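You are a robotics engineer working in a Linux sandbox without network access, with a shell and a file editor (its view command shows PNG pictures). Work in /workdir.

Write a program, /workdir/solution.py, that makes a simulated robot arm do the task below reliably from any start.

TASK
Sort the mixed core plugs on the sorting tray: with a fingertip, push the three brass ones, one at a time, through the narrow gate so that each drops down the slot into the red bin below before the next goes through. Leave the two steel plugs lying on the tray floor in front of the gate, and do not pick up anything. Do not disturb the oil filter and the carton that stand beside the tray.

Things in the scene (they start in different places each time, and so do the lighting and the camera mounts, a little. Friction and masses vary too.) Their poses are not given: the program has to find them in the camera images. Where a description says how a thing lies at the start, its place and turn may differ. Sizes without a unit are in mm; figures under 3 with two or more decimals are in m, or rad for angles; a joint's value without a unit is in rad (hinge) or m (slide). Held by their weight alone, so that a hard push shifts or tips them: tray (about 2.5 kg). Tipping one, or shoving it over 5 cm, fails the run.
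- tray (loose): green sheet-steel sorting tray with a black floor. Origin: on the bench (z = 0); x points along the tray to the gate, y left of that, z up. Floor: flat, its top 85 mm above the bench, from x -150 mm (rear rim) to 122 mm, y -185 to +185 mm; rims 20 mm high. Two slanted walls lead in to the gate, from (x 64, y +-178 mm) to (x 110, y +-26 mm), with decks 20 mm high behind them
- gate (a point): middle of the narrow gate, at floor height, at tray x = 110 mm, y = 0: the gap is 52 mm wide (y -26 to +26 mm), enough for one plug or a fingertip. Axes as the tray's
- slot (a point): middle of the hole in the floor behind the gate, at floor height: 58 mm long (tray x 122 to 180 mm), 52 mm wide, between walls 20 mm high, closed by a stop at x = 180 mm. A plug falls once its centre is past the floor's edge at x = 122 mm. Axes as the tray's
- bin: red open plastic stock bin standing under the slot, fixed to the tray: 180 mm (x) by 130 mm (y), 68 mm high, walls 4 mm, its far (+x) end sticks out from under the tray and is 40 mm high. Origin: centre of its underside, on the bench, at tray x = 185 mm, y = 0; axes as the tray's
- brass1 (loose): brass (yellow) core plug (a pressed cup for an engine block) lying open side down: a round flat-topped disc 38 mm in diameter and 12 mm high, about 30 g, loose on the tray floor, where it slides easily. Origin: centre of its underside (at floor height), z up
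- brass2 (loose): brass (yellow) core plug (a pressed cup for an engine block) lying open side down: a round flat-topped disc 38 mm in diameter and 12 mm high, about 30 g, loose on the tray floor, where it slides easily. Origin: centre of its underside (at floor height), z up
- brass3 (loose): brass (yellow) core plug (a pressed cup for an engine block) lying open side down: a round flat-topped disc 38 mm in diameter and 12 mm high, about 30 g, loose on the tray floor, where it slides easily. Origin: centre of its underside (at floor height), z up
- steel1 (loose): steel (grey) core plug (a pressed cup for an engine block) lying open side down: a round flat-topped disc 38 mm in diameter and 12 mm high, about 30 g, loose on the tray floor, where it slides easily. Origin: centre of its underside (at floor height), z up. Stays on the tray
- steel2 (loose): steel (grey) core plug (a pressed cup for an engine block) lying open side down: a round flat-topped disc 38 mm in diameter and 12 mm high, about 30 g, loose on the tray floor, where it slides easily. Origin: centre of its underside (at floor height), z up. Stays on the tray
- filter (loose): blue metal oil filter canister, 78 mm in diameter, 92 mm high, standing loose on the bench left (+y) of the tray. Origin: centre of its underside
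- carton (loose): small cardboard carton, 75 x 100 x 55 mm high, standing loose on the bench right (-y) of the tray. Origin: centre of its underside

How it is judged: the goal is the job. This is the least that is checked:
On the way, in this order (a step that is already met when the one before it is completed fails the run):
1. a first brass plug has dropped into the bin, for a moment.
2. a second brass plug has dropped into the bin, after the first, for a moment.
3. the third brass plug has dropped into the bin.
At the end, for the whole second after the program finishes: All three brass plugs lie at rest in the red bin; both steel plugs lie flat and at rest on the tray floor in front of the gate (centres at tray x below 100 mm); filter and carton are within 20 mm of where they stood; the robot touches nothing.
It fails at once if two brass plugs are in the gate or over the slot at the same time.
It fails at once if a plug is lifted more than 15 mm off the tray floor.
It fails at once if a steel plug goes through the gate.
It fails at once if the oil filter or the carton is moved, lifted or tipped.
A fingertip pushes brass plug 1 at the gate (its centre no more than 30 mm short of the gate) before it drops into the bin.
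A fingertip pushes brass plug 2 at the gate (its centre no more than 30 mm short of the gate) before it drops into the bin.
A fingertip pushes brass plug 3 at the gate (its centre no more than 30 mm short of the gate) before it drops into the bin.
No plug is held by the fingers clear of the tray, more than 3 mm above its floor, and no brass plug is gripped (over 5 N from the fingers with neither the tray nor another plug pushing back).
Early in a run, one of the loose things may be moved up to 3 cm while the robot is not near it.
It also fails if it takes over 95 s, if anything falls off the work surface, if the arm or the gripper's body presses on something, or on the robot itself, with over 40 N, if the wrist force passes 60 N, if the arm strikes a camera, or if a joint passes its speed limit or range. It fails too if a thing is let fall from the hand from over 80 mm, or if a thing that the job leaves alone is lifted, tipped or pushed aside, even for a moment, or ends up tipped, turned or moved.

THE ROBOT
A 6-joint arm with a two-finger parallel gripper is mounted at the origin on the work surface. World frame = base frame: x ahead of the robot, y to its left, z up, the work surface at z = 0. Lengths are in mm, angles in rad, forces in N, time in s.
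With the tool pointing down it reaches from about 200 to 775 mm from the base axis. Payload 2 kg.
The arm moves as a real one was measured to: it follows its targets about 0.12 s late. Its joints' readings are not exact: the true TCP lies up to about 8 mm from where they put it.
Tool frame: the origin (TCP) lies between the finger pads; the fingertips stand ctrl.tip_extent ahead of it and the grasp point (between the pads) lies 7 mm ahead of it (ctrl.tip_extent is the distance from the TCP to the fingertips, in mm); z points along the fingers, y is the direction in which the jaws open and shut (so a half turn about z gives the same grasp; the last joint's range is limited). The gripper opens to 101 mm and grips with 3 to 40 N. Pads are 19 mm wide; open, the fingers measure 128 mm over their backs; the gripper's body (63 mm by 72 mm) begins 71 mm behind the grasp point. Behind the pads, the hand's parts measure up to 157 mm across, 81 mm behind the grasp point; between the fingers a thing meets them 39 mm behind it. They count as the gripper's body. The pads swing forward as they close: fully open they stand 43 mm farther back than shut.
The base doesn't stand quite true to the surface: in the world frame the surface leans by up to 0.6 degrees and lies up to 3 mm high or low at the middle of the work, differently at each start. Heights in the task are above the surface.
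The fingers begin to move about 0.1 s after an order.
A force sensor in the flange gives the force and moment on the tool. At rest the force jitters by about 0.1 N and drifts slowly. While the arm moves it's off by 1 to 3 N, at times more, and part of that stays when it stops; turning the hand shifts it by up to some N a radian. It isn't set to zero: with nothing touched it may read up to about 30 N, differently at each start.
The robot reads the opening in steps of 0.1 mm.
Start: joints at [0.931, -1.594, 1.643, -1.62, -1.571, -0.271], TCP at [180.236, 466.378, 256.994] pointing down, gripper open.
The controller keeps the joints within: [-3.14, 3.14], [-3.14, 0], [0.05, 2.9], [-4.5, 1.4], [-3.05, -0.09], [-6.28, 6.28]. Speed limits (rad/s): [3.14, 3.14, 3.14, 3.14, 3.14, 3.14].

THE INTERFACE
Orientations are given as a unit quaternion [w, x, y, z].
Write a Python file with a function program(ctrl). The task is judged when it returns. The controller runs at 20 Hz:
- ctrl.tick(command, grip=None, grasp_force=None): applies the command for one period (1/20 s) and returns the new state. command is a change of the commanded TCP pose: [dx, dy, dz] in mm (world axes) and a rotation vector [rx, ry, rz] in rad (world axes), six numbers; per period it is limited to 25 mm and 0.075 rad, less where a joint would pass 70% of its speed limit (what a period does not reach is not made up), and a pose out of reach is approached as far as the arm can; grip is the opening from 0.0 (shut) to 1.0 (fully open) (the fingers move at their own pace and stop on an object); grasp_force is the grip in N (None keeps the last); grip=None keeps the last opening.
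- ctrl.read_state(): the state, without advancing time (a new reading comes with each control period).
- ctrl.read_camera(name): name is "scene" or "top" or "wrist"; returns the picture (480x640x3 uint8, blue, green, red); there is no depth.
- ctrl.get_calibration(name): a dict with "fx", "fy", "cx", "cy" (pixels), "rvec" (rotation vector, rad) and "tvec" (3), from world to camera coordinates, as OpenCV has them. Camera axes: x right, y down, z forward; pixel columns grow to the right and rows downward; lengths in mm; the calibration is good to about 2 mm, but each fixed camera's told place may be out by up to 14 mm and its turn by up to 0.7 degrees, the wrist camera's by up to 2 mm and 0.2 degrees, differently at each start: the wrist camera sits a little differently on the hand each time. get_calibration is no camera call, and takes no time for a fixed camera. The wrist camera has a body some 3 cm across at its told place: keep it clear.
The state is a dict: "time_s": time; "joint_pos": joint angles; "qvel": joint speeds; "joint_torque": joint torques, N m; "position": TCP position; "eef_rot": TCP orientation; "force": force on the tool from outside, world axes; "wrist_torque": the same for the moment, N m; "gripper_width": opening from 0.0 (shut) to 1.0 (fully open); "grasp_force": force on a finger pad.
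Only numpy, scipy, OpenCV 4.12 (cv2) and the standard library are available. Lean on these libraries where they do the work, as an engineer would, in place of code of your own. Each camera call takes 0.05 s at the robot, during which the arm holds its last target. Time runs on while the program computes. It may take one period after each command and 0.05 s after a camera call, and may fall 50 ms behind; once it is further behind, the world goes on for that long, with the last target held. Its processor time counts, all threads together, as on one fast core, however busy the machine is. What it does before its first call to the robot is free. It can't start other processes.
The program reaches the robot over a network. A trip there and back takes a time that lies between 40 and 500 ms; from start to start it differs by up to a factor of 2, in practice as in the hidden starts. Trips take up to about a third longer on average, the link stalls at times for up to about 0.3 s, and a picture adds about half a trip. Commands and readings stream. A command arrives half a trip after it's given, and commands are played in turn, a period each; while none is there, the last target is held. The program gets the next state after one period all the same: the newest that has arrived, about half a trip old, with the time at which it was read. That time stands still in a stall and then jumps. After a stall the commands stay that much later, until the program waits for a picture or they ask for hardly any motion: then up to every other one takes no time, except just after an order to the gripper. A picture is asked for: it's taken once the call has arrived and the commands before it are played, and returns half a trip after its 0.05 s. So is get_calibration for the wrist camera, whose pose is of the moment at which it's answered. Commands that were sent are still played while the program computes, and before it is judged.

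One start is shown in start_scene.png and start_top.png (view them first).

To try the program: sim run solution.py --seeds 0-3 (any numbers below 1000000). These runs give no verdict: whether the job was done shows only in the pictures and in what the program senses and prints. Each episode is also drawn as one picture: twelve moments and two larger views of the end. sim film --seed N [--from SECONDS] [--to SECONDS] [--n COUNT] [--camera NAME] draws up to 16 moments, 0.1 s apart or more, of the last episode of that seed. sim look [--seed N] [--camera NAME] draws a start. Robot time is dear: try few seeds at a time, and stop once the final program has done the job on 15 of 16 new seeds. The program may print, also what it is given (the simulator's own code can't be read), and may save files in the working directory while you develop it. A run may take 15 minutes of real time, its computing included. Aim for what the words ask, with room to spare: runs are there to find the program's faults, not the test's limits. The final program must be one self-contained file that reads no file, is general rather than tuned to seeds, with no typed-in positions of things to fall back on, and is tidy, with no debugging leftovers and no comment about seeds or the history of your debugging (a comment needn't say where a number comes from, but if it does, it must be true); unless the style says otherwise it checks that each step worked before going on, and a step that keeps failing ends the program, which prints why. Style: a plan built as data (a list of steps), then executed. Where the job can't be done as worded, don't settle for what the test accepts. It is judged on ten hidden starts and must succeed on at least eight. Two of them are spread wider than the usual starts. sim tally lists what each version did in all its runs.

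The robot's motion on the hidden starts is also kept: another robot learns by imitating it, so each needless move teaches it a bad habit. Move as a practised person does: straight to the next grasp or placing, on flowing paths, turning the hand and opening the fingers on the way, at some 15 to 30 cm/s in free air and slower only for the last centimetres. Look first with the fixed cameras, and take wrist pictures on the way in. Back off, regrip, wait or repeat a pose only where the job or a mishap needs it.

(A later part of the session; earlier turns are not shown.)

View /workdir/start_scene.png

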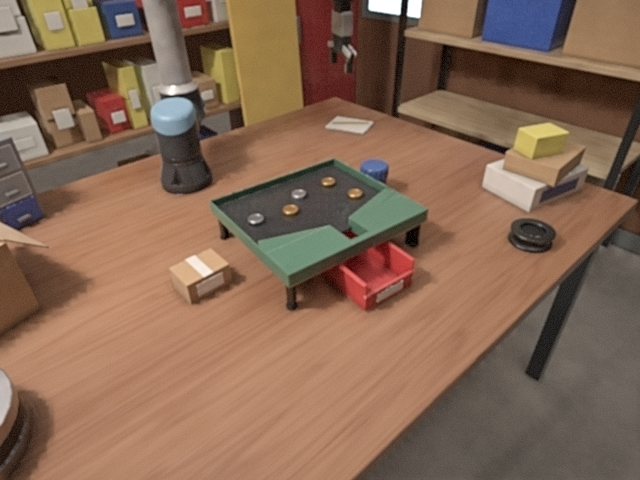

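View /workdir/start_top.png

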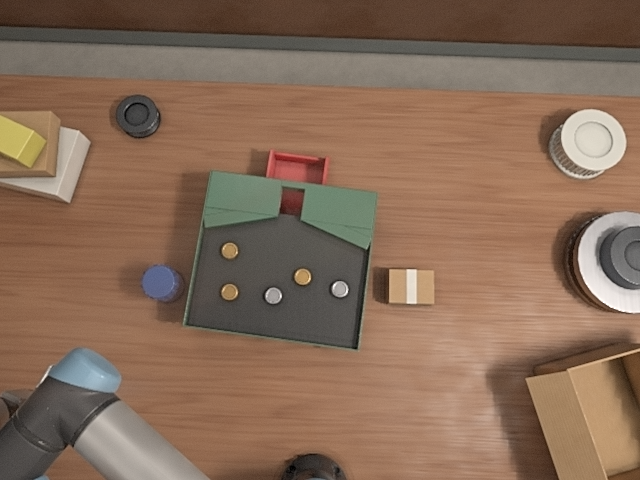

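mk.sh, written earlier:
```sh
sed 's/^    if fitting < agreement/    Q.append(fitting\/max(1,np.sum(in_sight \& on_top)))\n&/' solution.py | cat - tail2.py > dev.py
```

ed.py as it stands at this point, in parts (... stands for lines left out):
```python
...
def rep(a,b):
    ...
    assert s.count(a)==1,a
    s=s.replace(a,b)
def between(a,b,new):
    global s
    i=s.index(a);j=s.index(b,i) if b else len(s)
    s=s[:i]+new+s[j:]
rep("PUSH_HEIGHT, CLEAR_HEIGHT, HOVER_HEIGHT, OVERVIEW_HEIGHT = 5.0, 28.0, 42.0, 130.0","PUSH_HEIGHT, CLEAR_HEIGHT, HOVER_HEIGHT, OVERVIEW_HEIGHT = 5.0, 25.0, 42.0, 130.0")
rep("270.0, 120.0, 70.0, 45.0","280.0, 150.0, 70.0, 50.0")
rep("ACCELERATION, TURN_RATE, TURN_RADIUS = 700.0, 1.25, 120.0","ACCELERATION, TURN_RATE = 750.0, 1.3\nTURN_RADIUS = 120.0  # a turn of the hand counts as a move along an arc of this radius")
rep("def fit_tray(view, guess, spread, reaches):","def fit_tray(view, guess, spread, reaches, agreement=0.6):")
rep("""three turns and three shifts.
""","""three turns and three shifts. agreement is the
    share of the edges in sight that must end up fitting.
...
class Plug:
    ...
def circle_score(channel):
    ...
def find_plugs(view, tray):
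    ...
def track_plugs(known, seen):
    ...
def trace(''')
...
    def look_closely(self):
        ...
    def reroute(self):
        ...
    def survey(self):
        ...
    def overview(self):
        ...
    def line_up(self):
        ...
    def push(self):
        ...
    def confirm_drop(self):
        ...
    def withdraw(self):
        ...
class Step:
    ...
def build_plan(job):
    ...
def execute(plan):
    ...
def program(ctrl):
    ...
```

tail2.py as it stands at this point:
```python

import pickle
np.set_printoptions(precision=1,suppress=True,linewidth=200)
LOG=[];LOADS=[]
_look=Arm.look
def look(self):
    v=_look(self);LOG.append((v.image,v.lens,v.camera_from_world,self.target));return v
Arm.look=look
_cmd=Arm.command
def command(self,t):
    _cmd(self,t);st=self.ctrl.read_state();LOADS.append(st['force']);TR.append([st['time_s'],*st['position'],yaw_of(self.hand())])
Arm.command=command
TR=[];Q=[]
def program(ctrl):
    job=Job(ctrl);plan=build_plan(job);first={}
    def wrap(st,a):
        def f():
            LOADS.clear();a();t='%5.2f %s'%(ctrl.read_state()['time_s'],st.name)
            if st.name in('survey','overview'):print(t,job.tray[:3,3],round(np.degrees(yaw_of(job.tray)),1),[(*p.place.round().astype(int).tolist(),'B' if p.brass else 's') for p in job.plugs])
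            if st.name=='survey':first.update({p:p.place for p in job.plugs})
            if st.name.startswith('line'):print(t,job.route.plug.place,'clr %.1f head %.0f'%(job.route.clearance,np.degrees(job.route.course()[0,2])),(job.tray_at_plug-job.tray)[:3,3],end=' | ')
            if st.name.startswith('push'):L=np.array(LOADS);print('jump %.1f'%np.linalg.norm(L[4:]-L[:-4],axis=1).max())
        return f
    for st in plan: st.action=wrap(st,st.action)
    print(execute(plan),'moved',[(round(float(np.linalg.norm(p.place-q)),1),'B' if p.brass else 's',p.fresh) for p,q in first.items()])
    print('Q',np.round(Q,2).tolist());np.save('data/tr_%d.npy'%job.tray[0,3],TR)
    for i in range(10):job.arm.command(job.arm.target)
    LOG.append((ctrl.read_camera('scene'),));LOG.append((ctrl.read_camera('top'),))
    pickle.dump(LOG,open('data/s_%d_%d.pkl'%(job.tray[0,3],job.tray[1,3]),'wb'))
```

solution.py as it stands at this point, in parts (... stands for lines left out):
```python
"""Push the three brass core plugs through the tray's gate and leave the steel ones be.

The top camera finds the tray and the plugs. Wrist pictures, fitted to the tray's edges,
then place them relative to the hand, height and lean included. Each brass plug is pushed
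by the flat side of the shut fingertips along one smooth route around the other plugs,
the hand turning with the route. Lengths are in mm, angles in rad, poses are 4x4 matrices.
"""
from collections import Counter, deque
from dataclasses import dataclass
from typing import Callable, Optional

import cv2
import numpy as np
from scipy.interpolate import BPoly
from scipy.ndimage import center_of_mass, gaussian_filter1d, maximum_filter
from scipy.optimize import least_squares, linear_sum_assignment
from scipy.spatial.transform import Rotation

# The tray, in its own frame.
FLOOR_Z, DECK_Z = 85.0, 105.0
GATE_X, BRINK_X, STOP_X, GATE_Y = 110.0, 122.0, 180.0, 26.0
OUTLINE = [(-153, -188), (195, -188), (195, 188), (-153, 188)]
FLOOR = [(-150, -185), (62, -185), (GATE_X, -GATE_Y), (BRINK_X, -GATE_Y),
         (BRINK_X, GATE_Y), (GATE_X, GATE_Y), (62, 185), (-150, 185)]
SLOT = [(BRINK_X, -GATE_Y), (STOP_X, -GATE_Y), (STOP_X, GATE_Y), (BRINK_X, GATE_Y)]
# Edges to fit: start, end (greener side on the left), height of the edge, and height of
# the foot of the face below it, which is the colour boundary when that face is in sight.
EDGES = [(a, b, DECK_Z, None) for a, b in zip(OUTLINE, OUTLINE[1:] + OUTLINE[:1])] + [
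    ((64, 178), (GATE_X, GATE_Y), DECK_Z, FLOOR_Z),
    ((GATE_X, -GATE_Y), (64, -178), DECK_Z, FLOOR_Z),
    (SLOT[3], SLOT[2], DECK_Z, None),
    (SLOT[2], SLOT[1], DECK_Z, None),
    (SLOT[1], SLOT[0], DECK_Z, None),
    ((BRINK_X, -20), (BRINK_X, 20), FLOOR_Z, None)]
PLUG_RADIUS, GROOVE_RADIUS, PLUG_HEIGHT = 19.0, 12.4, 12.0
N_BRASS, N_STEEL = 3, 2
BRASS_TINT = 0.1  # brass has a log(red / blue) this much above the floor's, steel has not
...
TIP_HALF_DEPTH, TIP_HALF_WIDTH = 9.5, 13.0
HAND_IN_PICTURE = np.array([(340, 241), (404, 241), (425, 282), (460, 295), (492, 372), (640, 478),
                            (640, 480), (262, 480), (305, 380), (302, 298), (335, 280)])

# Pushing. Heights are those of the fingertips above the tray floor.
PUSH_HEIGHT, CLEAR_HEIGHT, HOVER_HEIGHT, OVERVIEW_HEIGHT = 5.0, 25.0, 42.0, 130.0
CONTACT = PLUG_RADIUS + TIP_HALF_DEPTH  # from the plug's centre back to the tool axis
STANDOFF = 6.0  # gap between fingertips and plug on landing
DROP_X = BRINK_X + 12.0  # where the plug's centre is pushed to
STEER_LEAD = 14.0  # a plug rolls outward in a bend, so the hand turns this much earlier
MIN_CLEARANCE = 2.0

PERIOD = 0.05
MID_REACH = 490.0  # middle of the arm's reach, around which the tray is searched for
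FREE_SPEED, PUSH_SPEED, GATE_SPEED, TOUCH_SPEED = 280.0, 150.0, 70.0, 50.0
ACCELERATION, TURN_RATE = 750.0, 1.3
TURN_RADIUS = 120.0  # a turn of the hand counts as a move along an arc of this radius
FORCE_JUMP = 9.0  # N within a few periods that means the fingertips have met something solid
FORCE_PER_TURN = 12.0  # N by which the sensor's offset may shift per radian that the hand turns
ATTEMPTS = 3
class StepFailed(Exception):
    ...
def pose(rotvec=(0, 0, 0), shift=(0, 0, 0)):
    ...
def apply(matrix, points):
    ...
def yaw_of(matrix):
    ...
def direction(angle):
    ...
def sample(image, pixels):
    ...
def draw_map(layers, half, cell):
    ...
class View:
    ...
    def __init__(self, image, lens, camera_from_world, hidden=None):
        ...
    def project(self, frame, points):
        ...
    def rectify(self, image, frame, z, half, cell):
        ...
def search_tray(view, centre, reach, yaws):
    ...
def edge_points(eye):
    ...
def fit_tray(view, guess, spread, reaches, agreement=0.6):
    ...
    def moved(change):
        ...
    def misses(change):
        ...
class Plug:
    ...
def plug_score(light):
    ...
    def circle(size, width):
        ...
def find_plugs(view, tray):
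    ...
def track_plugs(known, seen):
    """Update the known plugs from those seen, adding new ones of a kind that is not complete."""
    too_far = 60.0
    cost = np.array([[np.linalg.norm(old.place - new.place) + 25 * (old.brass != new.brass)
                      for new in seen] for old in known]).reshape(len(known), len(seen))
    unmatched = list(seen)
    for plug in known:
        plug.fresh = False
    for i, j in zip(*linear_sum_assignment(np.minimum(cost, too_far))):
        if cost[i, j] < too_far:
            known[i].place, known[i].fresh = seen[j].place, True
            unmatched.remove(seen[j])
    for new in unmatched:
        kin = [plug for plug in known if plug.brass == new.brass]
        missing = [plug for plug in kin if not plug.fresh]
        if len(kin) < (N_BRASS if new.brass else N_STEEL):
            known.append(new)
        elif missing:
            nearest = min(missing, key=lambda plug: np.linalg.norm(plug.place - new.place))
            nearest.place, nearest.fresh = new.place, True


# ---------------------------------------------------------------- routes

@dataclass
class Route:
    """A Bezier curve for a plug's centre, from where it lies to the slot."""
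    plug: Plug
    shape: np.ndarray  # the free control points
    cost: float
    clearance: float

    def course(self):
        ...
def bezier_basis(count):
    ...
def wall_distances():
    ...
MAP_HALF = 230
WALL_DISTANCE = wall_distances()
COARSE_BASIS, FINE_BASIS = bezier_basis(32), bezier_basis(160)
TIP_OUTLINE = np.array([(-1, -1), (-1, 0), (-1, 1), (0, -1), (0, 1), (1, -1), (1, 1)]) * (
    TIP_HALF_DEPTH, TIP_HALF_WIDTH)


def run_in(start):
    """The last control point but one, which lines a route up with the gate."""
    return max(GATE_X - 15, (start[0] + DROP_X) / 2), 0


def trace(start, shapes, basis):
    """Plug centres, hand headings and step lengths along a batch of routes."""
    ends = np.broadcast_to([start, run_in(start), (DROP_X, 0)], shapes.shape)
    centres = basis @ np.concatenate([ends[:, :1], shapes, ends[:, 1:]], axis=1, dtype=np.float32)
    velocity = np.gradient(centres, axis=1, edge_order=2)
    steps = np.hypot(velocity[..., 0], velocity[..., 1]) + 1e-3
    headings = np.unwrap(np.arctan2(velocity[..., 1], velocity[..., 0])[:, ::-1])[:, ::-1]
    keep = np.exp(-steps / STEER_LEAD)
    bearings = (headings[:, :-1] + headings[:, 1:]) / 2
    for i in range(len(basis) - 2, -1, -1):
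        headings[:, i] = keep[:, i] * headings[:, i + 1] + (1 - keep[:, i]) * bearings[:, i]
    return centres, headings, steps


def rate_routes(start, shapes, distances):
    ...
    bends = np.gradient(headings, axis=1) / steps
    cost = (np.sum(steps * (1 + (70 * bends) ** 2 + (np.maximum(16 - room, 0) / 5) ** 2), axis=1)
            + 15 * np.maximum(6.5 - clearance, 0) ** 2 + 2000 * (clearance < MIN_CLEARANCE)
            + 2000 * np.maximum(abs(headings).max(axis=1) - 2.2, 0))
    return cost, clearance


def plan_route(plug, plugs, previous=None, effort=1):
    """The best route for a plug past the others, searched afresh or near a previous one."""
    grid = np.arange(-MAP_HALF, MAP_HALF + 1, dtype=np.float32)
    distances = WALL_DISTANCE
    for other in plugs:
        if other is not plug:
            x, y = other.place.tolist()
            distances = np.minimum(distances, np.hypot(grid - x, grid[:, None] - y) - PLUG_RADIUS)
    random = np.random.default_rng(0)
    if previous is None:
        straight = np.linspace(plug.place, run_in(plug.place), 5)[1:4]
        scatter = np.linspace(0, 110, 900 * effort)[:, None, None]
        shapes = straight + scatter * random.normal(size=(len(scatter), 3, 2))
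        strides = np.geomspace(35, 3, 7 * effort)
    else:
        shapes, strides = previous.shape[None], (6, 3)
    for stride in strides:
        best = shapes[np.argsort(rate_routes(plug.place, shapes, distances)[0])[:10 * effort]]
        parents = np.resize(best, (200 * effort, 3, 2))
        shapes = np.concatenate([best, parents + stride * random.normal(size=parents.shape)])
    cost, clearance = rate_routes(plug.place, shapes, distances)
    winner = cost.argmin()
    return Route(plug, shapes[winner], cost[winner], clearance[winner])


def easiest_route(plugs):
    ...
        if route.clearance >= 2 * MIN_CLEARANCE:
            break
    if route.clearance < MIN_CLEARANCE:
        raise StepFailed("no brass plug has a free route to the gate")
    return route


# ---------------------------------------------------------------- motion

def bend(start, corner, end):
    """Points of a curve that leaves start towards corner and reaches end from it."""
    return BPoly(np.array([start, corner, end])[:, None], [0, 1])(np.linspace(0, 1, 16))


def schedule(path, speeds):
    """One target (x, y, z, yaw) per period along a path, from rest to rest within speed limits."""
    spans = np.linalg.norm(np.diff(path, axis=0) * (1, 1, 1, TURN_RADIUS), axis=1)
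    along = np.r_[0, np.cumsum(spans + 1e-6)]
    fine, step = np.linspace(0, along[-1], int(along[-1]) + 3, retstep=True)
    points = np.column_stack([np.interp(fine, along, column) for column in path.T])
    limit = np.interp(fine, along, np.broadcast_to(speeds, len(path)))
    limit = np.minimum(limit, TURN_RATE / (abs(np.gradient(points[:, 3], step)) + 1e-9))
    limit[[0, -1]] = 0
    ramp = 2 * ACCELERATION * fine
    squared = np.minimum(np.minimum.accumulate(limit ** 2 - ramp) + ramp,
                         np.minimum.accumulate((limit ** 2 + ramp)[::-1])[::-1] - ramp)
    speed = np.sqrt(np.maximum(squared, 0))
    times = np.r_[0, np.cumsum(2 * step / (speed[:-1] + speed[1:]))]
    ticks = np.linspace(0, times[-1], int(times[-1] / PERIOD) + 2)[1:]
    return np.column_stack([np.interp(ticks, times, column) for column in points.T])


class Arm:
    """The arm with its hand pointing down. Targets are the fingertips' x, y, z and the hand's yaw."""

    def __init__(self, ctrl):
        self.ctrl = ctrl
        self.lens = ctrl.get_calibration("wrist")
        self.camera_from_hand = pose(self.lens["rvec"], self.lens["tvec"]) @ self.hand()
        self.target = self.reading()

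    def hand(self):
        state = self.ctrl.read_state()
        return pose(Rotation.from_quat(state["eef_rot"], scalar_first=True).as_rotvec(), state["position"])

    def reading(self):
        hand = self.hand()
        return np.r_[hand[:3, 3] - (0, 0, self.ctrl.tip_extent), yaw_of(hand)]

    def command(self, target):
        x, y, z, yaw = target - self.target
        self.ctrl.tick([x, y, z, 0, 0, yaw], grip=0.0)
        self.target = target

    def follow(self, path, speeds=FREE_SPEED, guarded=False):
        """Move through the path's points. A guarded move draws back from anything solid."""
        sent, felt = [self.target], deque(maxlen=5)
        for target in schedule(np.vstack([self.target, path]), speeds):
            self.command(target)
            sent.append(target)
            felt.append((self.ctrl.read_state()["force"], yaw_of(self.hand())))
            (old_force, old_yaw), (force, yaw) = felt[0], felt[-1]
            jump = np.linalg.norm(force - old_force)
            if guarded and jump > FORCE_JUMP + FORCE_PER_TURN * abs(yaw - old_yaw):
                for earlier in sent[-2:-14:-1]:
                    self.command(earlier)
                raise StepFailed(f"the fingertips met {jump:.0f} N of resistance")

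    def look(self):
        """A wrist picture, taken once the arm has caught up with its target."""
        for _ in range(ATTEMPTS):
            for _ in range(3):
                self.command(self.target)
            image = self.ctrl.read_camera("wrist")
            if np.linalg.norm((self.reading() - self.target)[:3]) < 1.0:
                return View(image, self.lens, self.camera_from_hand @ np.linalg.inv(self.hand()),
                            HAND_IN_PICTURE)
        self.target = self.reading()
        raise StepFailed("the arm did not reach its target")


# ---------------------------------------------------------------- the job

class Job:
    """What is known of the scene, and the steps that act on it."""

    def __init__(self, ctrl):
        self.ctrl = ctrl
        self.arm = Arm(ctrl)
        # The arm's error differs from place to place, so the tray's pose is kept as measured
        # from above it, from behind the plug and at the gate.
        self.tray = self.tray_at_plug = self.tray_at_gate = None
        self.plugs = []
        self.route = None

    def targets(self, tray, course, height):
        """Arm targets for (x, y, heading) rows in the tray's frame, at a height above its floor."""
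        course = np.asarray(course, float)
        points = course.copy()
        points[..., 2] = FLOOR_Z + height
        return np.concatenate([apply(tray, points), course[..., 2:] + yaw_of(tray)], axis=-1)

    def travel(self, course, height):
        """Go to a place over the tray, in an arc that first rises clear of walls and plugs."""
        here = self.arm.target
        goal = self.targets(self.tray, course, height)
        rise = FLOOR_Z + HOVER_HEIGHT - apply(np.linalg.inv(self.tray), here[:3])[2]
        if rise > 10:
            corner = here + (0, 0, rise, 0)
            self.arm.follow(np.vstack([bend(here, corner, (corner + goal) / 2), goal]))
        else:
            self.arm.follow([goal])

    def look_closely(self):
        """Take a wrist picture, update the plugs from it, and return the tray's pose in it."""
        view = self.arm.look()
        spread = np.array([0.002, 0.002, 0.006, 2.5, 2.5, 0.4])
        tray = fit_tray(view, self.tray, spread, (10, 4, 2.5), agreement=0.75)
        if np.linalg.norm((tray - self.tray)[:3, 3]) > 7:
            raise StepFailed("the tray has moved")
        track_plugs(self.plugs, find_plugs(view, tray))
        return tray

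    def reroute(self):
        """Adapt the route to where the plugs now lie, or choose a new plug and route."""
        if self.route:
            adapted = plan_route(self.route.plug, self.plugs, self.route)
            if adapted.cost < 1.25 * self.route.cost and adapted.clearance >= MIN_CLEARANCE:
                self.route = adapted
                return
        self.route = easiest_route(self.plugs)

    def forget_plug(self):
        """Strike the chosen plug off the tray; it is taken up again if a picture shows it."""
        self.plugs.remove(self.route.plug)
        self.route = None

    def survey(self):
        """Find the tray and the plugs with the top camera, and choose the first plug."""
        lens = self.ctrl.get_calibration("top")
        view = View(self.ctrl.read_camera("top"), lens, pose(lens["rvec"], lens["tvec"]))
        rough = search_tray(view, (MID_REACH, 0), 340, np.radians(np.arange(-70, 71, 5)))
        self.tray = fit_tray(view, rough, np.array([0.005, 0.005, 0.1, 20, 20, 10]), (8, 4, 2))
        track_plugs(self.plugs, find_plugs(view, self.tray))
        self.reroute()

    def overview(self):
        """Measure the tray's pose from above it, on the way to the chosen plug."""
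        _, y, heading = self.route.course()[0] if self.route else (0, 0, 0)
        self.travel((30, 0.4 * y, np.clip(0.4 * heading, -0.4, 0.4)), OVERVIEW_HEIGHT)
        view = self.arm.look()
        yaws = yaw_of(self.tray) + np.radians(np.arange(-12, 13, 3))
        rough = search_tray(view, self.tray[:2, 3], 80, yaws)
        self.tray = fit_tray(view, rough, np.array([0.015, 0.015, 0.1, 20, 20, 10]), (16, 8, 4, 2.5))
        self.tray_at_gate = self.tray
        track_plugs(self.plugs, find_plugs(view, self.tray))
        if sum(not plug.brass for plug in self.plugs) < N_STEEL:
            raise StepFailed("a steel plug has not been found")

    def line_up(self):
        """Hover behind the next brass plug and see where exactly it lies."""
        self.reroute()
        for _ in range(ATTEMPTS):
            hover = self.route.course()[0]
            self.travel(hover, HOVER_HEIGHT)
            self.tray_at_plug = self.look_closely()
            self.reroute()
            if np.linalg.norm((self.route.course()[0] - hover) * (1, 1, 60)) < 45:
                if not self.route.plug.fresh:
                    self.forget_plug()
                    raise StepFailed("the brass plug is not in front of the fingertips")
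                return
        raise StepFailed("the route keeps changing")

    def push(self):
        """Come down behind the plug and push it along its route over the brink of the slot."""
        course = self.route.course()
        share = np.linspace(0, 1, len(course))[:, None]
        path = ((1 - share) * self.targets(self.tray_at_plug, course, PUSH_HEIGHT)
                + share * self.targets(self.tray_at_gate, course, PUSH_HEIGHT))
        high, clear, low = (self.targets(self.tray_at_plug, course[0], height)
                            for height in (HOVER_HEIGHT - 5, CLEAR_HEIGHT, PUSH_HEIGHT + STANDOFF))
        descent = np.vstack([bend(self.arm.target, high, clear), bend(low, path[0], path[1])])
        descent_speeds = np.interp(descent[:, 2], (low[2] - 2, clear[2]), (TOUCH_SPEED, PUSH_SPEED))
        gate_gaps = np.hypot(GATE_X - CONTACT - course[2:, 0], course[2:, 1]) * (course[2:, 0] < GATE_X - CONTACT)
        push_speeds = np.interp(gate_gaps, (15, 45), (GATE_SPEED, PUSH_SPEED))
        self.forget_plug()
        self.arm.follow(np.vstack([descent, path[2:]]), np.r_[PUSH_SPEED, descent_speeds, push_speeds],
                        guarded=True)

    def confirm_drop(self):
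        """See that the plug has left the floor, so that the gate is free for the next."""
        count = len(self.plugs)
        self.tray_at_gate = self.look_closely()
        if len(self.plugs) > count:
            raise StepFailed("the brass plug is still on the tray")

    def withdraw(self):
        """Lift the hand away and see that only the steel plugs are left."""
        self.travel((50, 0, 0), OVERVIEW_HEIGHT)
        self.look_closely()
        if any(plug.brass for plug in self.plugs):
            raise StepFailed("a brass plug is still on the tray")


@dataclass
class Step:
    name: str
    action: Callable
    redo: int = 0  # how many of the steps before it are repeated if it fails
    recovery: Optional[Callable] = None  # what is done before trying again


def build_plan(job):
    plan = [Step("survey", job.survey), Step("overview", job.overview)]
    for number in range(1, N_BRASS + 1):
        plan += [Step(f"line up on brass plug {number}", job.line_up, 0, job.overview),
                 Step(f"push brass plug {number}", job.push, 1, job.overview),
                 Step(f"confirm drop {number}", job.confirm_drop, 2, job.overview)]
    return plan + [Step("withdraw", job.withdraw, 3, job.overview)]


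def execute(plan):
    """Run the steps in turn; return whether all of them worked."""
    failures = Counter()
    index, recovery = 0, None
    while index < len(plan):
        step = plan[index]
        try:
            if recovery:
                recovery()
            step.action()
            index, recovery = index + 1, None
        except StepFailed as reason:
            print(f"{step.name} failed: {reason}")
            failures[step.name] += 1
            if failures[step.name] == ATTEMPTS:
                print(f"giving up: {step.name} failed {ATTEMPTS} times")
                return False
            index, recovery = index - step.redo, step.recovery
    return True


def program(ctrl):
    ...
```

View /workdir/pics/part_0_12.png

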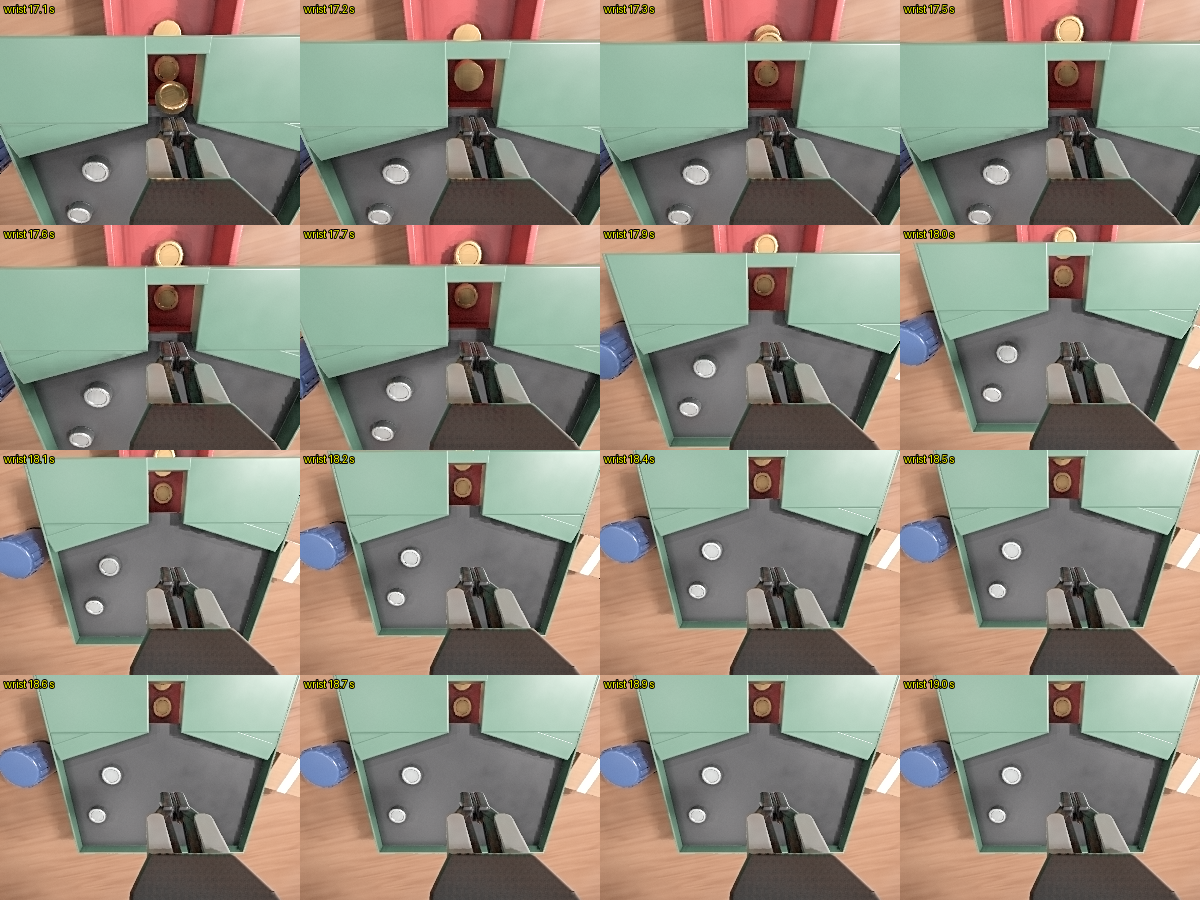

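```bash
cd /workdir; cat > ed5.py <<'E'
exec(open('ed.py').read().split('rep("PUSH_HEIGHT')[0])
between("    def look_closely","    def reroute",'''    def look_closely(self, agreement=0.6):
        """Take a wrist picture, update the plugs from it, and return the tray's pose in it."""
        self.view = self.arm.look()
        spread = np.array([0.002, 0.002, 0.006, 2.5, 2.5, 0.4])
        tray = fit_tray(self.view, self.tray, spread, (10, 4, 2.5), agreement)
        if np.linalg.norm((tray - self.tray)[:3, 3]) > 8:
            raise StepFailed("the tray has moved")
        track_plugs(self.plugs, find_plugs(self.view, tray))
        return tray

''')
rep("self.tray_at_plug = self.look_closely()","self.tray_at_plug = self.look_closely(agreement=0.75)")
rep("        self.route = None\n\n    def targets","        self.route = None\n        self.view = None  # the latest close look\n\n    def targets")
rep("self.travel((50, 0, 0), OVERVIEW_HEIGHT)","self.travel((80, 0, 0), OVERVIEW_HEIGHT - 20)")
rep('''            raise StepFailed("a brass plug is still on the tray")
''','''            raise StepFailed("a brass plug is still on the tray")

    def see_bin_still(self):
        """Watch what can be seen of the bin until no plug rolls about in it."""
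        frame = self.tray @ pose(shift=(BIN_X, 0, 0))
        for _ in range(10):
            earlier, self.view = self.view, self.arm.look()
            before, after = (cv2.GaussianBlur(view.rectify(view.image[..., 1], frame, PLUG_HEIGHT, 65, 1),
                                              (0, 0), 2) for view in (earlier, self.view))
            if np.sum(cv2.absdiff(before, after) > 20) < 40:
                return
        raise StepFailed("something keeps moving in the bin")
''')
rep('''[Step("withdraw", job.withdraw, 3, job.overview)]''','''[Step("withdraw", job.withdraw, 3, job.overview), Step("see the bin still", job.see_bin_still)]''')
rep("GATE_X, BRINK_X, STOP_X, GATE_Y = 110.0, 122.0, 180.0, 26.0","GATE_X, BRINK_X, STOP_X, BIN_X, GATE_Y = 110.0, 122.0, 180.0, 185.0, 26.0")
open('solution.py','w').write(s)
E
python3 ed5.py
sed -i "s/            if st.name.startswith('push')/            if st.name[:3] in ('wit','see'):print(t,end=' | ')\n&/" tail2.py
cat > tail3.py <<'E'

_execute=execute
def execute(plan):
    job=plan[1].action.__closure__ and [c.cell_contents for c in plan[1].action.__closure__ if isinstance(c.cell_contents,Job)][0]
    def after(i,fn):
        a=plan[i].action;done=[]
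        def f():
            a()
            if not done:done.append(1);fn()
        plan[i].action=f
    mode=MODE
    def shift_plugs():
        for p in job.plugs:
            if p.brass:p.place=p.place+np.array([18,-24])*(1 if p.place[1]>0 else -1)*np.array([np.sign(-p.place[0]*p.place[1]),1])
    def shift_tray():
        job.tray=job.tray@pose(shift=(12,-20,0));job.tray_at_gate=job.tray
    def gate_off(): job.tray_at_gate=job.tray_at_gate@pose(shift=(0,22,0))
    def low(): job.tray_at_gate=job.tray_at_gate@pose(shift=(0,0,-8))
    if mode==0: after(1,shift_plugs);after(5,gate_off)
    if mode==1: after(1,shift_tray);after(5,low)
    ok=_execute(plan)
    land=LAND[-1]
    for c,T in (((90,0,0),job.tray_at_gate),(land,job.tray_at_plug)):
        job.travel(c,42);job.arm.follow([job.targets(T,c,4.5)]);job.arm.look();f0=job.ctrl.read_state()['force'][2]
        for i in range(40):
            job.arm.command(job.arm.target-[0,0,.2,0])
            if job.ctrl.read_state()['force'][2]-f0>2.5:break
        print('touch at',round(apply(np.linalg.inv(T),job.arm.reading()[:3])[2]-85,1),end=' ')
        job.arm.follow([job.targets(T,c,42)])
    return ok
LAND=[]
_push=Job.push
def push(self):LAND.append(self.route.course()[0]);_push(self)
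Job.push=push
E
mv data/s_* data/old; for m in 0 1; do sh mk.sh; (cat dev.py tail3.py; echo MODE=$m) > dev3.py; sim run dev3.py --seeds $((14+2*m))-$((15+2*m)) | grep -v drawn; done
```

```text
seed 14: ran (30.04 s, 0.63 s of it while the program computed)
  peaks (forces smoothed over 0.04 s; joint_speed as a share of its limit): {'wrist_N': 14.91, 'joint_speed': 0.4}
  printed:
     0.36 survey [485.2 -96.6   9.5] 16.9 [(5, -83, 'B'), (10, 133, 's'), (-46, -42, 'B'), (-78, 18, 'B'), (-35, 69, 's')]
     3.54 overview [ 492.2 -115.6    2.9] 15.7 [(5, -84, 'B'), (10, 134, 's'), (-46, -42, 'B'), (-78, 18, 'B'), (-35, 69, 's')]
     5.94 line up on brass plug 1 [  4.6 -84. ] clr 6.9 head 57 [ 1.6 -0.2  0. ] | jump 3.2
    10.39 line up on brass plug 2 [-46.6 -42. ] clr 6.9 head 21 [ 0.2 -1.3  0. ] | jump 3.1
    confirm drop 2 failed: the tray has moved
    15.78 line up on brass plug 2 [-78.6  18.4] clr 7.0 head -8 [-0.1 -1.6 -0. ] | jump 3.2
    line up on brass plug 3 failed: no brass plug is seen on the tray
    line up on brass plug 3 failed: no brass plug is seen on the tray
    line up on brass plug 3 failed: no brass plug is seen on the tray
    giving up: line up on brass plug 3 failed 3 times
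    touch at -0.5 touch at -0.2 False moved [(0.7, 'B', True), (0.3, 's', True), (0.6, 'B', True), (0.5, 'B', True), (0.3, 's', True)]
    Q [1.0, 0.95, 1.0, 1.0, 0.97, 1.0, 0.86, 0.98, 1.0, 0.98, 0.98, 0.98]
seed 15: ran (30.67 s, 0.49 s of it while the program computed)
  peaks (forces smoothed over 0.04 s; joint_speed as a share of its limit): {'wrist_N': 8.92, 'joint_speed': 0.5}
  printed:
     0.38 survey [541.5 173.2  -4.1] -20.9 [(-56, -20, 'B'), (-59, -92, 'B'), (12, -103, 's'), (-56, 99, 'B'), (33, 68, 's')]
     3.08 overview [544.3 164.5   2.2] -21.8 [(-56, -20, 'B'), (-59, -92, 'B'), (14, -100, 's'), (-53, 100, 'B'), (35, 69, 's')]
     4.28 line up on brass plug 1 [-54.5 -17.3] clr 6.9 head 12 [-0.  -0.6 -0.1] | jump 3.4
     9.12 line up on brass plug 2 [-56.7 -89.1] clr 7.0 head 42 [-0.9 -1.9  0.1] | jump 5.7
    confirm drop 2 failed: the tray has moved
    15.36 line up on brass plug 2 [-54.   99.6] clr 7.0 head -59 [ 1.1 -1.  -0. ] | jump 3.2
    line up on brass plug 3 failed: no brass plug is seen on the tray
    line up on brass plug 3 failed: no brass plug is seen on the tray
    line up on brass plug 3 failed: no brass plug is seen on the tray
    giving up: line up on brass plug 3 failed 3 times
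    touch at -1.0 touch at -1.2 False moved [(3.3, 'B', True), (3.5, 'B', True), (3.3, 's', True), (1.8, 'B', True), (2.0, 's', True)]
    Q [1.0, 0.95, 0.99, 0.99, 1.0, 0.88, 0.97, 0.94, 0.98, 0.98, 0.98]
2 run
seed 16: ran (33.62 s, 0.67 s of it while the program computed)
  peaks (forces smoothed over 0.04 s; joint_speed as a share of its limit): {'wrist_N': 19.92, 'joint_speed': 0.5}
  printed:
     0.34 survey [ 511.5 -130.8    9.3] -7.2 [(62, 15, 'B'), (-102, -6, 'B'), (-69, 65, 's'), (-39, -75, 's'), (27, -104, 'B')]
     3.66 overview [ 523.  -126.     6.9] -7.9 [(63, 15, 'B'), (-102, -6, 'B'), (-69, 65, 's'), (-38, -76, 's'), (28, -104, 'B')]
    line up on brass plug 1 failed: the tray's edges are not where they should be
     6.88 line up on brass plug 1 [63.3 15.4] clr 6.9 head -24 [ 0.5  0.4 -0.3] | jump 2.6
    10.73 line up on brass plug 2 [  26.4 -104.2] clr 6.6 head 72 [ 2.7 -2.4 -0. ] | push brass plug 2 failed: the fingertips met 16 N of resistance
    16.31 line up on brass plug 2 [107.2  -0.8] clr 6.4 head 2 [ 1.3  0.1 -0.7] | jump 2.0
    19.40 line up on brass plug 3 [-100.5   -5.6] clr 5.5 head -0 [ 0.3 -2.6 -0. ] | jump 2.8
    23.37 withdraw | 23.66 see the bin still | touch at -1.8 touch at -1.7 True moved [(1.3, 'B', True), (1.2, 'B', True), (2.3, 's', True), (1.5, 's', False), (1.0, 'B', True)]
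    Q [1.0, 0.98, 0.21, 0.96, 0.99, 0.91, 1.0, 1.0, 0.98, 0.81, 1.0, 0.82, 0.98]
seed 17: ran (37.31 s, 0.67 s of it while the program computed)
  peaks (forces smoothed over 0.04 s; joint_speed as a share of its limit): {'wrist_N': 19.72, 'joint_speed': 0.53}
  printed:
     0.38 survey [ 472.2 -100.4   -2.9] -6.3 [(-97, -96, 'B'), (-70, 2, 'B'), (16, 109, 'B'), (23, -129, 's'), (-3, -37, 's')]
     3.59 overview [ 491.6 -117.3    3.3] -6.9 [(-97, -96, 'B'), (-70, 2, 'B'), (18, 110, 'B'), (23, -129, 's'), (-2, -36, 's')]
    line up on brass plug 1 failed: the tray's edges are not in the picture
     7.60 line up on brass plug 1 [-69.4   1.9] clr 6.9 head 17 [-0.5 -1.2  0.1] | jump 3.1
    12.33 line up on brass plug 2 [ 17.  109.2] clr 6.7 head -73 [-1.7  0.8  0.1] | push brass plug 2 failed: the fingertips met 12 N of resistance
    17.64 line up on brass plug 2 [92.2  5.5] clr 6.6 head -14 [ 0.8  0.2 -0.2] | jump 2.5
    21.33 line up on brass plug 3 [-97.5 -95.7] clr 6.8 head 70 [ 0.4 -0.4  0. ] | jump 3.4
    26.37 withdraw | 26.69 see the bin still | touch at -1.5 touch at -1.8 True moved [(0.2, 'B', True), (0.8, 'B', True), (0.6, 'B', True), (0.7, 's', True), (1.2, 's', False)]
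    Q [1.0, 0.94, 0.94, 1.0, 0.93, 1.0, 0.95, 0.91, 0.98, 1.0, 0.98, 0.95]
2 run
```

```bash
cd /workdir; cat > ed6.py <<'E'
exec(open('ed.py').read().split('rep("PUSH_HEIGHT')[0])
between("    def confirm_drop","    def withdraw",'''    def is_sunk(self, count):
        """Whether that many brass plugs have been pushed and have not been seen since."""
        return self.pushes >= count and sum(plug.brass for plug in self.plugs) <= N_BRASS - count

    def confirm_drop(self, count):
        """See that the plug has left the floor, so that the gate is free for the next."""
        self.tray_at_gate = self.look_closely()
        if not self.is_sunk(count):
            raise StepFailed("the brass plug is still on the tray")

''')
rep("        self.forget_plug()\n        self.arm.follow","        self.forget_plug()\n        self.pushes += 1\n        self.arm.follow")
rep("        self.view = None ","        self.pushes = 0\n        self.view = None ")
rep("        if any(plug.brass for plug in self.plugs):\n            raise StepFailed(\"a brass","        if not self.is_sunk(N_BRASS):\n            raise StepFailed(\"a brass")
rep("trying again\n","trying again\n    achieved: Callable = lambda: False  # whether the step can be left out\n")
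between("        plan += [Step(f","    return plan +",'''        sunk = partial(job.is_sunk, number)
        plan += [Step(f"line up on brass plug {number}", job.line_up, 0, job.overview, sunk),
                 Step(f"push brass plug {number}", job.push, 1, job.overview, sunk),
                 Step(f"confirm drop {number}", partial(job.confirm_drop, number), 2, job.overview)]
''')
rep("            step.action()\n","            if not step.achieved():\n                step.action()\n")
rep("from typing","from functools import partial\nfrom typing")
open('solution.py','w').write(s)
E
python3 ed6.py
for s in 16 $(seq 140 259); do f=$(sim look --seed $s --camera top | sed 's/picture: //'); mv $f tops/$s.png; done
cat > t.py <<'E'
import solution as S,numpy as np,cv2,pickle,glob
np.set_printoptions(precision=1,suppress=True,linewidth=200)
c=pickle.load(open(glob.glob('data/p_*')[0],'rb'))['ctop'];im=np.full((800,800,3),0,np.uint8);W=[];TT=[]
cv2.polylines(im,[(np.array(S.FLOOR)*2+400).astype(np.int32)],True,(0,255,0))
for f in sorted(glob.glob('tops/*')):
    v=S.View(cv2.imread(f),c,S.pose(c['rvec'],c['tvec']))
    T=S.fit_tray(v,S.search_tray(v,(490,0),340,np.radians(np.arange(-70,71,5))),np.array([.02,.02,.1,20,20,40]),(8,4,2));TT.append([*T[:2,3],np.degrees(S.yaw_of(T))])
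    P=S.find_plugs(v,T)
    if len(P)!=5 or sum(p.brass for p in P)!=3:print('BAD',f)
    for p in P:cv2.circle(im,tuple((p.place*2+400).astype(int)),3,(0,200,255) if p.brass else (255,255,255),-1)
    if max(p.place[0] for p in P)>45:print(f,[(p.place,p.brass) for p in P if p.place[0]>45])
    w=[]
    try:
        for k in range(3):r=S.easiest_route(P);P.remove(r.plug);w.append((round(float(r.clearance),1),round(float(abs(np.diff(r.course()[:,2])).sum()),1)))
    except S.StepFailed as e:print(f,e);continue
    W.append((min(w),f,w))
print(*sorted(W)[:8],sep='\n');print(*sorted(W,key=lambda a:-max(x[1] for x in a[2]))[:4],sep='\n');print(np.min(TT,0),np.max(TT,0));cv2.imwrite('m.png',im)
E
python3 t.py
```

View /workdir/m.png

```text
tops/115.png [(array([ 58.3, -16. ]), np.True_)]
tops/121.png [(array([ 47.2, -27.9]), np.True_)]
tops/122.png [(array([ 58.3, -15.9]), np.False_)]
tops/122.png no brass plug has a free route to the gate
tops/130.png [(array([50. , 22.4]), np.True_)]
tops/133.png [(array([ 50.2, -48.6]), np.True_), (array([45.8, 68.9]), np.True_)]
tops/141.png [(array([60.7, -3. ]), np.True_)]
tops/154.png [(array([59.6,  6.5]), np.False_)]
tops/154.png no brass plug has a free route to the gate
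tops/16.png [(array([62.2, 15.1]), np.True_)]
tops/172.png [(array([45.7, 63.9]), np.False_)]
tops/187.png [(array([51.6, 43.4]), np.True_)]
tops/190.png [(array([ 46.2, -21.1]), np.True_)]
tops/209.png [(array([47., -0.]), np.True_)]
tops/213.png [(array([ 46.3, -23.3]), np.False_)]
tops/227.png [(array([50.9,  6. ]), np.False_)]
tops/227.png no brass plug has a free route to the gate
tops/228.png [(array([ 53.7, -15.1]), np.True_)]
tops/231.png [(array([ 45.7, -49.4]), np.True_)]
tops/233.png [(array([55.6, 26.1]), np.True_)]
tops/257.png [(array([ 45.8, -69.5]), np.True_)]
((3.5, 2.2), 'tops/169.png', [(6.7, 1.1), (3.5, 2.2), (4.0, 3.6)])
((4.3, 0.9), 'tops/211.png', [(7.0, 0.6), (6.9, 1.3), (4.3, 0.9)])
((4.7, 0.1), 'tops/16.png', [(6.9, 0.4), (6.6, 1.3), (4.7, 0.1)])
((5.2, 2.1), 'tops/166.png', [(5.3, 0.9), (5.2, 2.1), (5.3, 3.0)])
((5.3, 1.6), 'tops/203.png', [(6.9, 0.5), (7.0, 0.2), (5.3, 1.6)])
((5.4, 2.2), 'tops/213.png', [(5.7, 1.0), (5.8, 1.3), (5.4, 2.2)])
((5.6, 1.6), 'tops/248.png', [(6.9, 0.4), (6.9, 1.0), (5.6, 1.6)])
((5.8, 0.5), 'tops/113.png', [(6.9, 0.7), (7.0, 1.3), (5.8, 0.5)])
((3.5, 2.2), 'tops/169.png', [(6.7, 1.1), (3.5, 2.2), (4.0, 3.6)])
((5.9, 2.0), 'tops/191.png', [(6.0, 0.9), (5.9, 2.0), (6.1, 3.2)])
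((6.3, 3.0), 'tops/105.png', [(6.7, 1.0), (6.7, 1.4), (6.3, 3.0)])
((5.2, 2.1), 'tops/166.png', [(5.3, 0.9), (5.2, 2.1), (5.3, 3.0)])
[ 422.5 -198.6  -23.8] [570.7 197.8  28.7]
```

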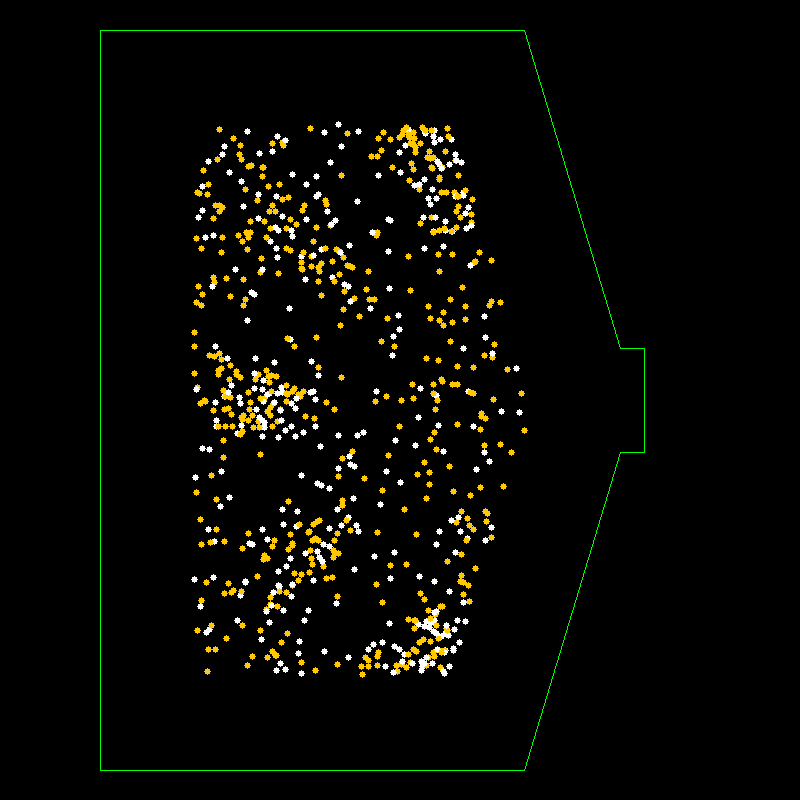

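```bash
cd /workdir; cat > ed7.py <<'E'
exec(open('ed.py').read().split('rep("PUSH_HEIGHT')[0])
rep("MIN_CLEARANCE = 2.0","MIN_CLEARANCE = 3.0")
rep("from where it lies to the slot.","from where it lies to where it is to go.")
rep("# the free control points","# the five control points that follow the plug's place")
between("def run_in","def trace","")
between("    ends = np.broadcast_to","    velocity =",'''    starts = np.broadcast_to(start, (len(shapes), 1, 2))
    centres = basis @ np.concatenate([starts, shapes], axis=1, dtype=np.float32)
''')
between("def plan_route","# ---------------------------------------------------------------- motion",'''def free_distances(plug, plugs):
    """A 1 mm map of the distance to the nearest wall or other plug."""
    grid = np.arange(-MAP_HALF, MAP_HALF + 1, dtype=np.float32)
    distances = WALL_DISTANCE
    for other in plugs:
        if other is not plug:
            x, y = other.place.tolist()
            distances = np.minimum(distances, np.hypot(grid - x, grid[:, None] - y) - PLUG_RADIUS)
    return distances


def plan_route(plug, plugs, previous=None, effort=1):
    """The best route past the other plugs: to the slot, or else close to a previous route."""
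    distances = free_distances(plug, plugs)
    random = np.random.default_rng(0)
    loose = np.array([1, 1, 1, 0, 0])[:, None]  # the last two control points set the way in
    if previous is None:
        run_in = max(GATE_X - 15, (plug.place[0] + DROP_X) / 2), 0
        direct = np.vstack([np.linspace(plug.place, run_in, 5)[1:], (DROP_X, 0)])
        scatter = np.linspace(0, 110, 900 * effort)[:, None, None]
        shapes = direct + scatter * loose * random.normal(size=(len(scatter), 5, 2))
        strides = np.geomspace(35, 3, 7 * effort)
    else:
        shapes, strides = previous.shape[None], (6, 3)
    for stride in strides:
        best = shapes[np.argsort(rate_routes(plug.place, shapes, distances)[0])[:10 * effort]]
        parents = np.resize(best, (200 * effort, 5, 2))
        shapes = np.concatenate([best, parents + stride * loose * random.normal(size=parents.shape)])
    cost, clearance = rate_routes(plug.place, shapes, distances)
    winner = cost.argmin()
    return Route(plug, shapes[winner], cost[winner], clearance[winner])


def route_aside(plugs):
    """A short straight push that takes the steel plug nearest the gate out of the brass ones' way."""
    steel = sorted((plug for plug in plugs if not plug.brass),
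                   key=lambda plug: np.linalg.norm(plug.place - (GATE_X, 0)))
    options = []
    for blocker in steel[:1]:
        distances = free_distances(blocker, plugs)
        for heading in np.radians([60, 80, 100, 120, -60, -80, -100, -120]):
            ends = blocker.place + np.arange(40, 111, 10)[:, None] * direction(heading)
            shapes = np.linspace(blocker.place, ends, 6, axis=1)[:, 1:]
            cost, clearance = rate_routes(blocker.place, shapes, distances)
            away = (np.linalg.norm(ends - (GATE_X, 0), axis=1) > 90) & (ends[:, 0] < GATE_X - 40)
            for i in np.flatnonzero(away & (clearance >= MIN_CLEARANCE))[:1]:
                after = [Plug(ends[i], False), *steel[1:]]
                later = sum(plan_route(plug, after).cost for plug in plugs if plug.brass)
                options.append((cost[i] + later, Route(blocker, shapes[i], cost[i], clearance[i])))
    if not options:
        raise StepFailed("no brass plug has a free route to the gate, and none can be cleared")
    return min(options, key=lambda option: option[0])[1]


def next_route(plugs):
    """The easiest route of a brass plug to the slot; if all are blocked, one that clears the way."""
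    if not any(plug.brass for plug in plugs):
        raise StepFailed("no brass plug is seen on the tray")
    for effort, wanted in ((1, 1.5 * MIN_CLEARANCE), (3, MIN_CLEARANCE)):
        route = min((plan_route(plug, plugs, effort=effort) for plug in plugs if plug.brass),
                    key=lambda candidate: candidate.cost)
        if route.clearance >= wanted:
            return route
    return route_aside(plugs)


''')
rep("self.route = easiest_route","self.route = next_route")
rep('''    def line_up(self):
        """Hover behind the next brass plug and see''','''    def hover(self):
        """Hover behind the next plug to be pushed and see''')
rep('"the brass plug is not in front of','"the plug is not in front of')
rep('''    def push(self):
        """Come down behind the plug and push it along its route over the brink of the slot."""
        course = self.route.course()
        share = np.linspace(0, 1, len(course))[:, None]
''','''    def slide(self, route):
        """Come down behind a plug and push it along its route."""
        course = route.course()
        share = np.linspace(0, 1 if route.plug.brass else 0, len(course))[:, None]
''')
between("        gate_gaps =","    def is_sunk",'''        to_go = np.linalg.norm(path[2:, :2] - path[-1, :2], axis=1)
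        push_speeds = np.interp(to_go, (35, 65), (GATE_SPEED, PUSH_SPEED))
        speeds = np.r_[PUSH_SPEED, descent_speeds, push_speeds]
        self.arm.follow(np.vstack([descent, path[2:]]), speeds, guarded=True)

    def line_up(self):
        """Get behind the next brass plug, first sliding aside a steel one that bars every route."""
        for _ in range(N_STEEL + 1):
            self.hover()
            if self.route.plug.brass:
                return
            route, self.route = self.route, None
            self.slide(route)
            route.plug.place = route.shape[-1]
            self.arm.follow([self.arm.target - np.r_[STANDOFF * direction(self.arm.target[3]), 0, 0]])
            self.look_closely()
        raise StepFailed("the steel plugs still bar the way")

    def push(self):
        """Push the brass plug through the gate and over the brink of the slot."""
        route = self.route
        self.forget_plug()
        self.pushes += 1
        self.slide(route)

''')
rep("""            hover = self.route.course()[0]
            self.travel(hover,""","""            landing = self.route.course()[0]
            self.travel(landing,""")
rep("course()[0] - hover)","course()[0] - landing)")
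rep("hand turning with the route. Lengths","hand turning with the route. A steel plug is touched only if it bars every route, and is\nthen slid aside on the floor. Lengths")
between("    options = []\n    for blocker","    if not options",'''    blocker = steel[0]
    distances = free_distances(blocker, plugs)
    options = []
    for heading in np.radians([60, 80, 100, 120, -60, -80, -100, -120]):
        ends = blocker.place + np.arange(40, 111, 10)[:, None] * direction(heading)
        shapes = np.linspace(blocker.place, ends, 6, axis=1)[:, 1:]
        cost, clearance = rate_routes(blocker.place, shapes, distances)
        away = (np.linalg.norm(ends - (GATE_X, 0), axis=1) > 90) & (ends[:, 0] < GATE_X - 40)
        usable = away & (clearance >= MIN_CLEARANCE)
        if usable.any():
            i = usable.argmax()
            after = [Plug(ends[i], False), *steel[1:]]
            later = sum(plan_route(plug, after).cost for plug in plugs if plug.brass)
            options.append((cost[i] + later, Route(blocker, shapes[i], cost[i], clearance[i])))
''')
rep("    blocker = steel[0]\n","    if not steel:\n        raise StepFailed(\"no brass plug has a free route to the gate\")\n    blocker = steel[0]\n")
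open('solution.py','w').write(s)
E
python3 ed7.py
cat > t.py <<'E'
import solution as S,numpy as np,cv2,pickle,glob,time
c=pickle.load(open(glob.glob('data/p_*')[0],'rb'))['ctop'];L=[]
for f in sorted(glob.glob('tops/*')):
    v=S.View(cv2.imread(f),c,S.pose(c['rvec'],c['tvec']))
    T=S.fit_tray(v,S.search_tray(v,(490,0),340,np.radians(np.arange(-70,71,5))),np.array([.02,.02,.1,20,20,40]),(8,4,2))
    L.append((f,S.find_plugs(v,T)))
rng=np.random.default_rng(0)
for dist in (0,1,1):
  bad=aside=0
  for f,P0 in L:
    P=[S.Plug(p.place.copy(),p.brass) for p in P0]
    while dist:
        k=rng.integers(5);q=P[k].place+rng.uniform(15,30)*S.direction(rng.uniform(0,7))
        if all(np.linalg.norm(q-P[j].place)>41 for j in range(5) if j!=k) and S.WALL_DISTANCE[int(q[1])+230,int(q[0])+230]>21:P[k].place=q;break
    try:
        n=0
        while any(p.brass for p in P):
            t=time.process_time();r=S.next_route(P)
            if r.plug.brass:P.remove(r.plug)
            else:
                print(dist,f,'aside',r.plug.place.round(),r.shape[-1].round(),round(time.process_time()-t,2));r.plug.place=r.shape[-1];aside+=1;n+=1
                if n>2:raise S.StepFailed('loop')
    except S.StepFailed as e:print(dist,f,e,[(p.place.round().tolist(),bool(p.brass)) for p in P]);bad+=1
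  print(dist,bad,aside)
E
python3 t.py
```

```text
0 tops/122.png aside [ 58. -16.] [ 48. -75.] 0.71
0 tops/154.png aside [60.  6.] [35. 50.] 0.67
0 tops/227.png aside [51.  6.] [ 39. -63.] 0.92
0 0 3
1 tops/122.png aside [ 58. -16.] [ 48. -75.] 0.52
1 tops/169.png aside [ 54. -15.] [ 46. -65.] 0.81
1 tops/227.png aside [51.  6.] [ 39. -63.] 0.87
1 0 3
1 tops/122.png aside [61. -0.] [ 49. -69.] 0.72
1 tops/123.png aside [39.  9.] [ 19. -26.] 0.28
1 tops/136.png aside [-12.  -4.] [-5. 35.] 0.33
1 tops/136.png aside [-5. 35.] [ 2. -4.] 0.33
1 tops/136.png aside [ 2. -4.] [ 9. 35.] 0.33
1 tops/136.png loop [([9.0, 35.0], False), ([-80.0, 98.0], False), ([39.0, 147.0], True)]
1 tops/154.png aside [60.  6.] [35. 50.] 0.71
1 tops/227.png aside [51.  6.] [41. 65.] 0.58
1 1 7
```

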